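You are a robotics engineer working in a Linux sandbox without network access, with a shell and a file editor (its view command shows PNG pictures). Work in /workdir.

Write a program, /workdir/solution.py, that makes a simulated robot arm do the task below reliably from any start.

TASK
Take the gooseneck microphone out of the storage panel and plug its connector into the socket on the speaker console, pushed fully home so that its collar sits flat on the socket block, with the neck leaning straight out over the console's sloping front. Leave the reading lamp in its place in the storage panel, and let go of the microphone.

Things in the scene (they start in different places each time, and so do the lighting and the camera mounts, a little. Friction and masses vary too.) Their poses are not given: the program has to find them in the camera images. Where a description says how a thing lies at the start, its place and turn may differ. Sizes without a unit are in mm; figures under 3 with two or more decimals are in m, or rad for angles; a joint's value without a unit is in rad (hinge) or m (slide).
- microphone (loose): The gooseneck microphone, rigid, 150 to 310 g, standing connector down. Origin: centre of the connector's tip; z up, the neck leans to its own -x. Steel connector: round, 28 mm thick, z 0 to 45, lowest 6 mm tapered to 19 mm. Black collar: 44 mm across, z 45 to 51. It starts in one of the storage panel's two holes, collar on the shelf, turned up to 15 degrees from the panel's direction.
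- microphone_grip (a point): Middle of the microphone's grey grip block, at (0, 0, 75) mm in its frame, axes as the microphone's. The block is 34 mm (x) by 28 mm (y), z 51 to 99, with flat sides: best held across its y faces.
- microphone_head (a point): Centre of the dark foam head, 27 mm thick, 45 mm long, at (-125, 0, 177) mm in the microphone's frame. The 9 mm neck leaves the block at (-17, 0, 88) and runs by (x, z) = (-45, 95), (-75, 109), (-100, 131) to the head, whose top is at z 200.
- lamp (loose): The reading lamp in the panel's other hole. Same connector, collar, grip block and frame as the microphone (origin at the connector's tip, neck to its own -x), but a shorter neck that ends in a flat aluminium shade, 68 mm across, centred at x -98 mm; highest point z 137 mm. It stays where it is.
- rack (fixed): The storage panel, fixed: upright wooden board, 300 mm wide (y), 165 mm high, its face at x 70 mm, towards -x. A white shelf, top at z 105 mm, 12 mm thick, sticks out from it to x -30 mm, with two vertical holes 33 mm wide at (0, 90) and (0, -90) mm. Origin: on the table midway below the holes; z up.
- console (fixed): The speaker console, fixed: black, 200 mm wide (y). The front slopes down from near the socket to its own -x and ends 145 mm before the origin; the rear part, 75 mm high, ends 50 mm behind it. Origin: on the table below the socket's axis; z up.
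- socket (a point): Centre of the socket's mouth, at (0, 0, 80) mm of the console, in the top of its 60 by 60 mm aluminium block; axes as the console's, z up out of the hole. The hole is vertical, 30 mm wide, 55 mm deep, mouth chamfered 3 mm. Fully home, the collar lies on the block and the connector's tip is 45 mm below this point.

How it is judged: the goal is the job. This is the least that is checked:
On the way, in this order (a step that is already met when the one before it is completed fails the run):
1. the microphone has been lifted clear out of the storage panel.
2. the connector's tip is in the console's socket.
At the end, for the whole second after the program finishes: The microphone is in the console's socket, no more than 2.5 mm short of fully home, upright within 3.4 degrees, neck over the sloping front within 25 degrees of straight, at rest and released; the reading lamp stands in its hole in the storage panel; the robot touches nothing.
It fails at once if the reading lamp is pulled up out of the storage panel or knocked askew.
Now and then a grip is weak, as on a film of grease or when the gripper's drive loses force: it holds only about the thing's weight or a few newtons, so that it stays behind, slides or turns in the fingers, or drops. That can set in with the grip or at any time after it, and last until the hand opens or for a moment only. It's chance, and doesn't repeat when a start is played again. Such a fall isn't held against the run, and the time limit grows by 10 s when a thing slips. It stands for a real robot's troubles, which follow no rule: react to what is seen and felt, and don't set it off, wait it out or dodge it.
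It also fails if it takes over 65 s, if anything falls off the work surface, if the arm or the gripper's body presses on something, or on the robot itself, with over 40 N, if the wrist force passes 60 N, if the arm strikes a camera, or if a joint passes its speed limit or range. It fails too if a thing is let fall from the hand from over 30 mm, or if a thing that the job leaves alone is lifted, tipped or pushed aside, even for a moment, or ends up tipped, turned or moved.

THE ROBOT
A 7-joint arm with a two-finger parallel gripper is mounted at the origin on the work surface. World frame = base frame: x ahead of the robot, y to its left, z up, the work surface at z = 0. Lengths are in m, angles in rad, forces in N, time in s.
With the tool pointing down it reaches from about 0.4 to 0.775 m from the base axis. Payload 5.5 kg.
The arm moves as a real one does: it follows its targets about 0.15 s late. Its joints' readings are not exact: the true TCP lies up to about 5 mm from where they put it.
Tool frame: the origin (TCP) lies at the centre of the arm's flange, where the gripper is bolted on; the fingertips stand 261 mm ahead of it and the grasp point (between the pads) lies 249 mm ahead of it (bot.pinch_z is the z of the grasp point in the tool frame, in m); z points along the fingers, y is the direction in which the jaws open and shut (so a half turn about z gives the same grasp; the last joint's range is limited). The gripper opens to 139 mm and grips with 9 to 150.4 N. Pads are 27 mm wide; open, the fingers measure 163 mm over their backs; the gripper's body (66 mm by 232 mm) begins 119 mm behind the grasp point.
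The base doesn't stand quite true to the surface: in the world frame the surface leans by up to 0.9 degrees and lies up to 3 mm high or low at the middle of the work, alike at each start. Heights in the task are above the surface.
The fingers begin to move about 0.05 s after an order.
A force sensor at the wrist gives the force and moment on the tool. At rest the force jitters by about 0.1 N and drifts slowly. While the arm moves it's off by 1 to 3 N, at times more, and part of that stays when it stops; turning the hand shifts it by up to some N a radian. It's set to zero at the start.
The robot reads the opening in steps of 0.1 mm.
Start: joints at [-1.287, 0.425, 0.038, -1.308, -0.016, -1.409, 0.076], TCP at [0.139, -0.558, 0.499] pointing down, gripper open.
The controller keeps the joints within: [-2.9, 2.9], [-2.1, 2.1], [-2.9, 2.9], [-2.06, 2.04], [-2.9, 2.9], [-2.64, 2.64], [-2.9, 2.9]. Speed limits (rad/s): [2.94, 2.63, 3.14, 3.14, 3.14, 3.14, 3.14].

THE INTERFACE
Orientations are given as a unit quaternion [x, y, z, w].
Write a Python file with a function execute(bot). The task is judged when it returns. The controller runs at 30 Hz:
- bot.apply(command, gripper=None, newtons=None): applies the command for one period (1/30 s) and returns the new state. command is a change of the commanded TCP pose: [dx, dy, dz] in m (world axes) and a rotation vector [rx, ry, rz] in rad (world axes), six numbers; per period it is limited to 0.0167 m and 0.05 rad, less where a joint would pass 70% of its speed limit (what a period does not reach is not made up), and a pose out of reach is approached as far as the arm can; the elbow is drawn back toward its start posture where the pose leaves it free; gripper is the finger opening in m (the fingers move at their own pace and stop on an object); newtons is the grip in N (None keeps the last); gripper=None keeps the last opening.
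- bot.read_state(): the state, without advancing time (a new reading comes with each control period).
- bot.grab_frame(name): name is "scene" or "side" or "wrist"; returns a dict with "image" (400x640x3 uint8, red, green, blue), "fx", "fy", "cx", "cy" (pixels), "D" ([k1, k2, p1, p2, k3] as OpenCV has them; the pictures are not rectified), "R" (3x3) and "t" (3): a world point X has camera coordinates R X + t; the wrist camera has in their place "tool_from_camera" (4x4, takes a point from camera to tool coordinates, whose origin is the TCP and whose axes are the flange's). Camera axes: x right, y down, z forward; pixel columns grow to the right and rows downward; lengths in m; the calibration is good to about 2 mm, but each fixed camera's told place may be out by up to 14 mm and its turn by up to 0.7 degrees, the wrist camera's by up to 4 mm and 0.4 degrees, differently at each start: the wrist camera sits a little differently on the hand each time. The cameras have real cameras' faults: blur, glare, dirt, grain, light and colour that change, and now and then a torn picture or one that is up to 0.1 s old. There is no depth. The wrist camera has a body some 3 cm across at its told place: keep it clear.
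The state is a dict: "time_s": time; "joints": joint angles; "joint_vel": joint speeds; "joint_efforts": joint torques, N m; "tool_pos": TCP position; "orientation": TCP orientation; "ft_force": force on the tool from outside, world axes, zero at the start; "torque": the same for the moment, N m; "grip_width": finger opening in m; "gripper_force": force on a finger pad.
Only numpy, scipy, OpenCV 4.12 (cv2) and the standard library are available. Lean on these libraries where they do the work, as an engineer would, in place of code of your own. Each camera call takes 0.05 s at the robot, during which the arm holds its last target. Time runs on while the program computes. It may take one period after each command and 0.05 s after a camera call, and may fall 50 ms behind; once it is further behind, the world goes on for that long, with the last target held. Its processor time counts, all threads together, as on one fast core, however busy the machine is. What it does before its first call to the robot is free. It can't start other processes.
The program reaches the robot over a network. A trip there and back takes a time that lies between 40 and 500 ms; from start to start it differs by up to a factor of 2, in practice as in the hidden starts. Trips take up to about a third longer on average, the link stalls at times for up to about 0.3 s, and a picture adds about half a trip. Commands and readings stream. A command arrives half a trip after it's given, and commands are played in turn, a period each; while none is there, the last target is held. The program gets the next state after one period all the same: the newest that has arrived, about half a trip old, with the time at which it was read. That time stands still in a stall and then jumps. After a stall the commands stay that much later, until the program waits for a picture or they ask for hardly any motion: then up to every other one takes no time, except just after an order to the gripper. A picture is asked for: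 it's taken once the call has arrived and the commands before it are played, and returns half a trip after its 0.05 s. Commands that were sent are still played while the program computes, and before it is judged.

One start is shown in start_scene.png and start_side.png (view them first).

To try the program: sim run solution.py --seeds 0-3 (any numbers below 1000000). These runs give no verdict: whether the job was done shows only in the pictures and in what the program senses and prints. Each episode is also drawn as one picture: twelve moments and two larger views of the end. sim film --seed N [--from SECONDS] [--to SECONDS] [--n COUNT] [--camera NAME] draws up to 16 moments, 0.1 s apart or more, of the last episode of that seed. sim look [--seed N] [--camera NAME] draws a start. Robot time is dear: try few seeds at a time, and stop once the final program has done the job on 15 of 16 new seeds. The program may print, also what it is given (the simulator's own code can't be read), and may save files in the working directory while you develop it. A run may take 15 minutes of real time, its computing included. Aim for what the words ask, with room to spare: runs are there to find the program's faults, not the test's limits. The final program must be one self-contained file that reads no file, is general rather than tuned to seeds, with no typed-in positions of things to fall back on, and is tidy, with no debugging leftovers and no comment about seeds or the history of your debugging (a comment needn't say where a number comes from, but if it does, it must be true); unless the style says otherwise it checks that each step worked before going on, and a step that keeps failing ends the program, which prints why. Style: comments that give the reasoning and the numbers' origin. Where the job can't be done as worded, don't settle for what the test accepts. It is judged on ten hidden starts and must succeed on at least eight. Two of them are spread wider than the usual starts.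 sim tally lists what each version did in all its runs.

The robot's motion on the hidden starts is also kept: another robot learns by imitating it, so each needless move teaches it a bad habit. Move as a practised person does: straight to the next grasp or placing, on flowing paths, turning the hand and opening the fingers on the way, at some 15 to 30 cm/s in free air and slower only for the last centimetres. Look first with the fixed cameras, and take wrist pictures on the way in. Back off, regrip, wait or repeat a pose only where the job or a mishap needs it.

View /workdir/start_scene.png

View /workdir/start_side.png

```bash
cd /workdir; ls -la; sim --help; sim run --help; sim look --help; sim film --help; nproc; python3 -V
```

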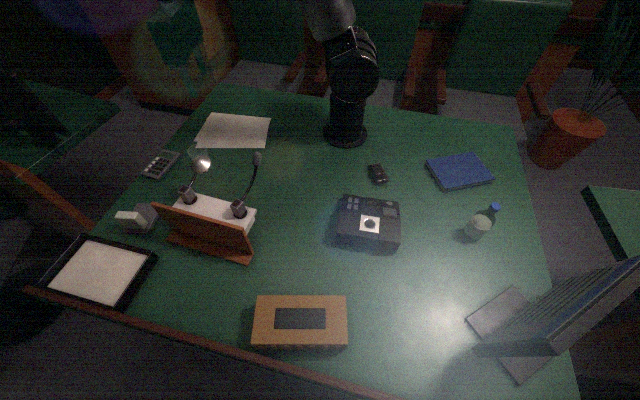

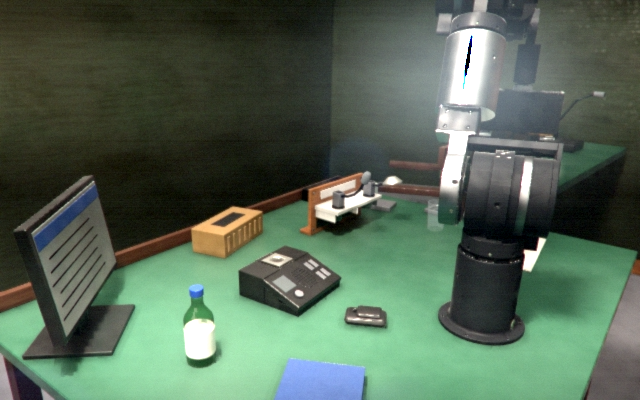

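```text
total 896
drwxr-xr-x  3 agent agent   4096 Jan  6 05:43 .
drwxr-xr-x 23 root  root    4096 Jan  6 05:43 ..
drwxr-xr-x  2 agent agent   4096 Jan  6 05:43 pics
-rw-r--r--  1 agent agent 517943 Jan  1  1970 start_scene.png
-rw-r--r--  1 agent agent 383001 Jan  1  1970 start_side.png
usage: sim [-h] {run,look,film,tally} ...

positional arguments:
  {run,look,film,tally}

options:
  -h, --help            show this help message and exit
usage: sim run [-h] [--seeds SEEDS] [--film] program

positional arguments:
  program

options:
  -h, --help     show this help message and exit
  --seeds SEEDS
  --film
usage: sim look [-h] [--seed SEED] [--camera CAMERA]

options:
  -h, --help       show this help message and exit
  --seed SEED
  --camera CAMERA
usage: sim film [-h] [--seed SEED] [--from START] [--to STOP] [--n N]
                [--camera CAMERA]

options:
  -h, --help       show this help message and exit
  --seed SEED
  --from START
  --to STOP
  --n N
  --camera CAMERA
4
Python 3.13.15
```

```bash
cd /workdir; mkdir -p d; cat > probe.py <<'E'
import numpy as np, pickle, time, os
def execute(bot):
    s=bot.read_state(); print(s, bot.pinch_z, [a for a in dir(bot) if not a.startswith('_')])
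    out={'state':s}
    for n in ['scene','side','wrist','scene','side']:
        f=bot.grab_frame(n); out.setdefault(n,[]).append(f)
        print(n,{k:(np.round(v,4).tolist() if k!='image' else v.shape) for k,v in f.items()}, bot.read_state()['time_s'])
    i=len([x for x in os.listdir('d') if x.startswith('p')])
    pickle.dump(out,open(f'd/p{time.time_ns()}.pkl','wb'))
E
time sim run probe.py --seeds 0-1; ls d pics; sim tally
```

```text
seed 0: ran (1.89 s)
  peaks (forces smoothed over 0.04 s; joint_speed as a share of its limit): {'wrist_N': 0.04, 'joint_speed': 0.0}
  printed:
    {'time_s': 0.0, 'joints': array([-1.28740314,  0.42540081,  0.03767526, -1.30832943, -0.01553354,
           -1.40880708,  0.07640472]), 'joint_vel': array([-3.57986179e-03, -1.50991860e-03, -2.98022543e-03, -4.70718202e-05,
            1.83696493e-03,  5.59343796e-03,  5.15738838e-04]), 'joint_efforts': array([ 5.14351768e-02, -6.24367664e+01, -3.12308382e+00,  2.86155720e+01,
           -1.85133916e+00, -2.83618198e-02,  1.79701608e-02]), 'tool_pos': array([ 0.13889486, -0.55808287,  0.49901529]), 'orientation': array([ 7.87850043e-01, -6.15867023e-01, -2.13975840e-04, -2.72376904e-04]), 'ft_force': array([0., 0., 0.]), 'torque': array([-0.00397688, -0.00257239, -0.00598186]), 'gripper_force': 0.0, 'grip_width': 0.13875} 0.2494 ['Unreachable', 'apply', 'grab_frame', 'pinch_z', 'read_state']
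    scene {'image': (400, 640, 3), 'fx': 275.2222, 'fy': 275.2222, 'cx': 319.5, 'cy': 199.5, 'D': [-0.0033, 0.0014, 0.0, 0.0, 0.0], 'R': [[-0.2475, 0.9689, 0.0035], [0.7845, 0.2026, -0.5861], [-0.5686, -0.1423, -0.8102]], 't': [0.1254, -0.2929, 1.2687]} 0.0917
    side {'image': (400, 640, 3), 'fx': 493.2222, 'fy': 493.2222, 'cx': 314.9444, 'cy': 219.1667, 'D': [0.0107, 0.0, 0.0, 0.0, 0.0], 'R': [[-0.7924, -0.61, -0.0018], [-0.2013, 0.2643, -0.9432], [0.5758, -0.747, -0.3322]], 't': [0.4007, 0.2323, 1.1791]} 0.2167
    wrist {'image': (400, 640, 3), 'fx': 395.59, 'fy': 395.01, 'cx': 319.12, 'cy': 199.96, 'D': [-0.0541, 0.0592, 0.0005, -0.0001, -0.0202], 'tool_from_camera': [[0.0002, -0.9742, -0.2255, 0.0828], [1.0, 0.0002, -0.0002, 0.0187], [0.0003, -0.2255, 0.9742, 0.0197], [0.0, 0.0, 0.0, 1.0]]} 0.3417
    scene {'image': (400, 640, 3), 'fx': 275.2222, 'fy': 275.2222, 'cx': 319.5, 'cy': 199.5, 'D': [-0.0033, 0.0014, 0.0, 0.0, 0.0], 'R': [[-0.2475, 0.9689, 0.0035], [0.7845, 0.2026, -0.5861], [-0.5686, -0.1423, -0.8102]], 't': [0.1254, -0.2929, 1.2687]} 0.45
    side {'image': (400, 640, 3), 'fx': 493.2222, 'fy': 493.2222, 'cx': 314.9444, 'cy': 219.1667, 'D': [0.0107, 0.0, 0.0, 0.0, 0.0], 'R': [[-0.7924, -0.61, -0.0018], [-0.2013, 0.2643, -0.9432], [0.5758, -0.747, -0.3322]], 't': [0.4007, 0.2323, 1.1791]} 0.5667
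seed 1: ran (1.86 s)
  peaks (forces smoothed over 0.04 s; joint_speed as a share of its limit): {'wrist_N': 0.04, 'joint_speed': 0.0}
  printed:
    {'time_s': 0.0, 'joints': array([-1.2874002 ,  0.4254035 ,  0.03767116, -1.30833235, -0.01553271,
           -1.4087993 ,  0.07639891]), 'joint_vel': array([-0.0030584 , -0.00018559,  0.00382329,  0.00303789,  0.00228459,
            0.00288663,  0.00153738]), 'joint_efforts': array([ 5.40603207e-02, -6.24172328e+01, -3.11369332e+00,  2.86388245e+01,
           -1.83393891e+00, -2.08595627e-02,  1.76643177e-02]), 'tool_pos': array([ 0.13889512, -0.55808362,  0.49901279]), 'orientation': array([ 7.87851561e-01, -6.15865082e-01, -2.13314024e-04, -2.71478318e-04]), 'ft_force': array([0., 0., 0.]), 'torque': array([ 0.00590296, -0.01350569,  0.0039958 ]), 'gripper_force': 0.0, 'grip_width': 0.13875} 0.2494 ['Unreachable', 'apply', 'grab_frame', 'pinch_z', 'read_state']
    scene {'image': (400, 640, 3), 'fx': 275.2222, 'fy': 275.2222, 'cx': 319.5, 'cy': 199.5, 'D': [-0.0033, 0.0014, 0.0, 0.0, 0.0], 'R': [[-0.2907, 0.9567, -0.0171], [0.8009, 0.2335, -0.5514], [-0.5235, -0.174, -0.834]], 't': [0.1612, -0.3419, 1.24]} 0.1
    side {'image': (400, 640, 3), 'fx': 493.2222, 'fy': 493.2222, 'cx': 314.9444, 'cy': 219.1667, 'D': [0.0107, 0.0, 0.0, 0.0, 0.0], 'R': [[-0.8039, -0.5947, 0.002], [-0.192, 0.2564, -0.9473], [0.5629, -0.7619, -0.3203]], 't': [0.3899, 0.2472, 1.1706]} 0.2083
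    wrist {'image': (400, 640, 3), 'fx': 395.59, 'fy': 395.01, 'cx': 319.12, 'cy': 199.96, 'D': [-0.0541, 0.0592, 0.0005, -0.0001, -0.0202], 'tool_from_camera': [[0.0002, -0.9742, -0.2255, 0.0828], [1.0, 0.0002, -0.0002, 0.0187], [0.0003, -0.2255, 0.9742, 0.0197], [0.0, 0.0, 0.0, 1.0]]} 0.3167
    scene {'image': (400, 640, 3), 'fx': 275.2222, 'fy': 275.2222, 'cx': 319.5, 'cy': 199.5, 'D': [-0.0033, 0.0014, 0.0, 0.0, 0.0], 'R': [[-0.2907, 0.9567, -0.0171], [0.8009, 0.2335, -0.5514], [-0.5235, -0.174, -0.834]], 't': [0.1612, -0.3419, 1.24]} 0.425
    side {'image': (400, 640, 3), 'fx': 493.2222, 'fy': 493.2222, 'cx': 314.9444, 'cy': 219.1667, 'D': [0.0107, 0.0, 0.0, 0.0, 0.0], 'R': [[-0.8039, -0.5947, 0.002], [-0.192, 0.2564, -0.9473], [0.5629, -0.7619, -0.3203]], 't': [0.3899, 0.2472, 1.1706]} 0.5417
2 run
d:
p1799214231423242436.pkl
p1799214231589099098.pkl

pics:
version 1, probe.py: 2 runs, on seeds 0-1; peak wrist force 0 N, highest fall 0 mm, largest shift of a thing to be left alone 0 mm
The program as it stands hasn't run.

real	0m6.319s
user	0m0.032s
sys	0m0.004s
```

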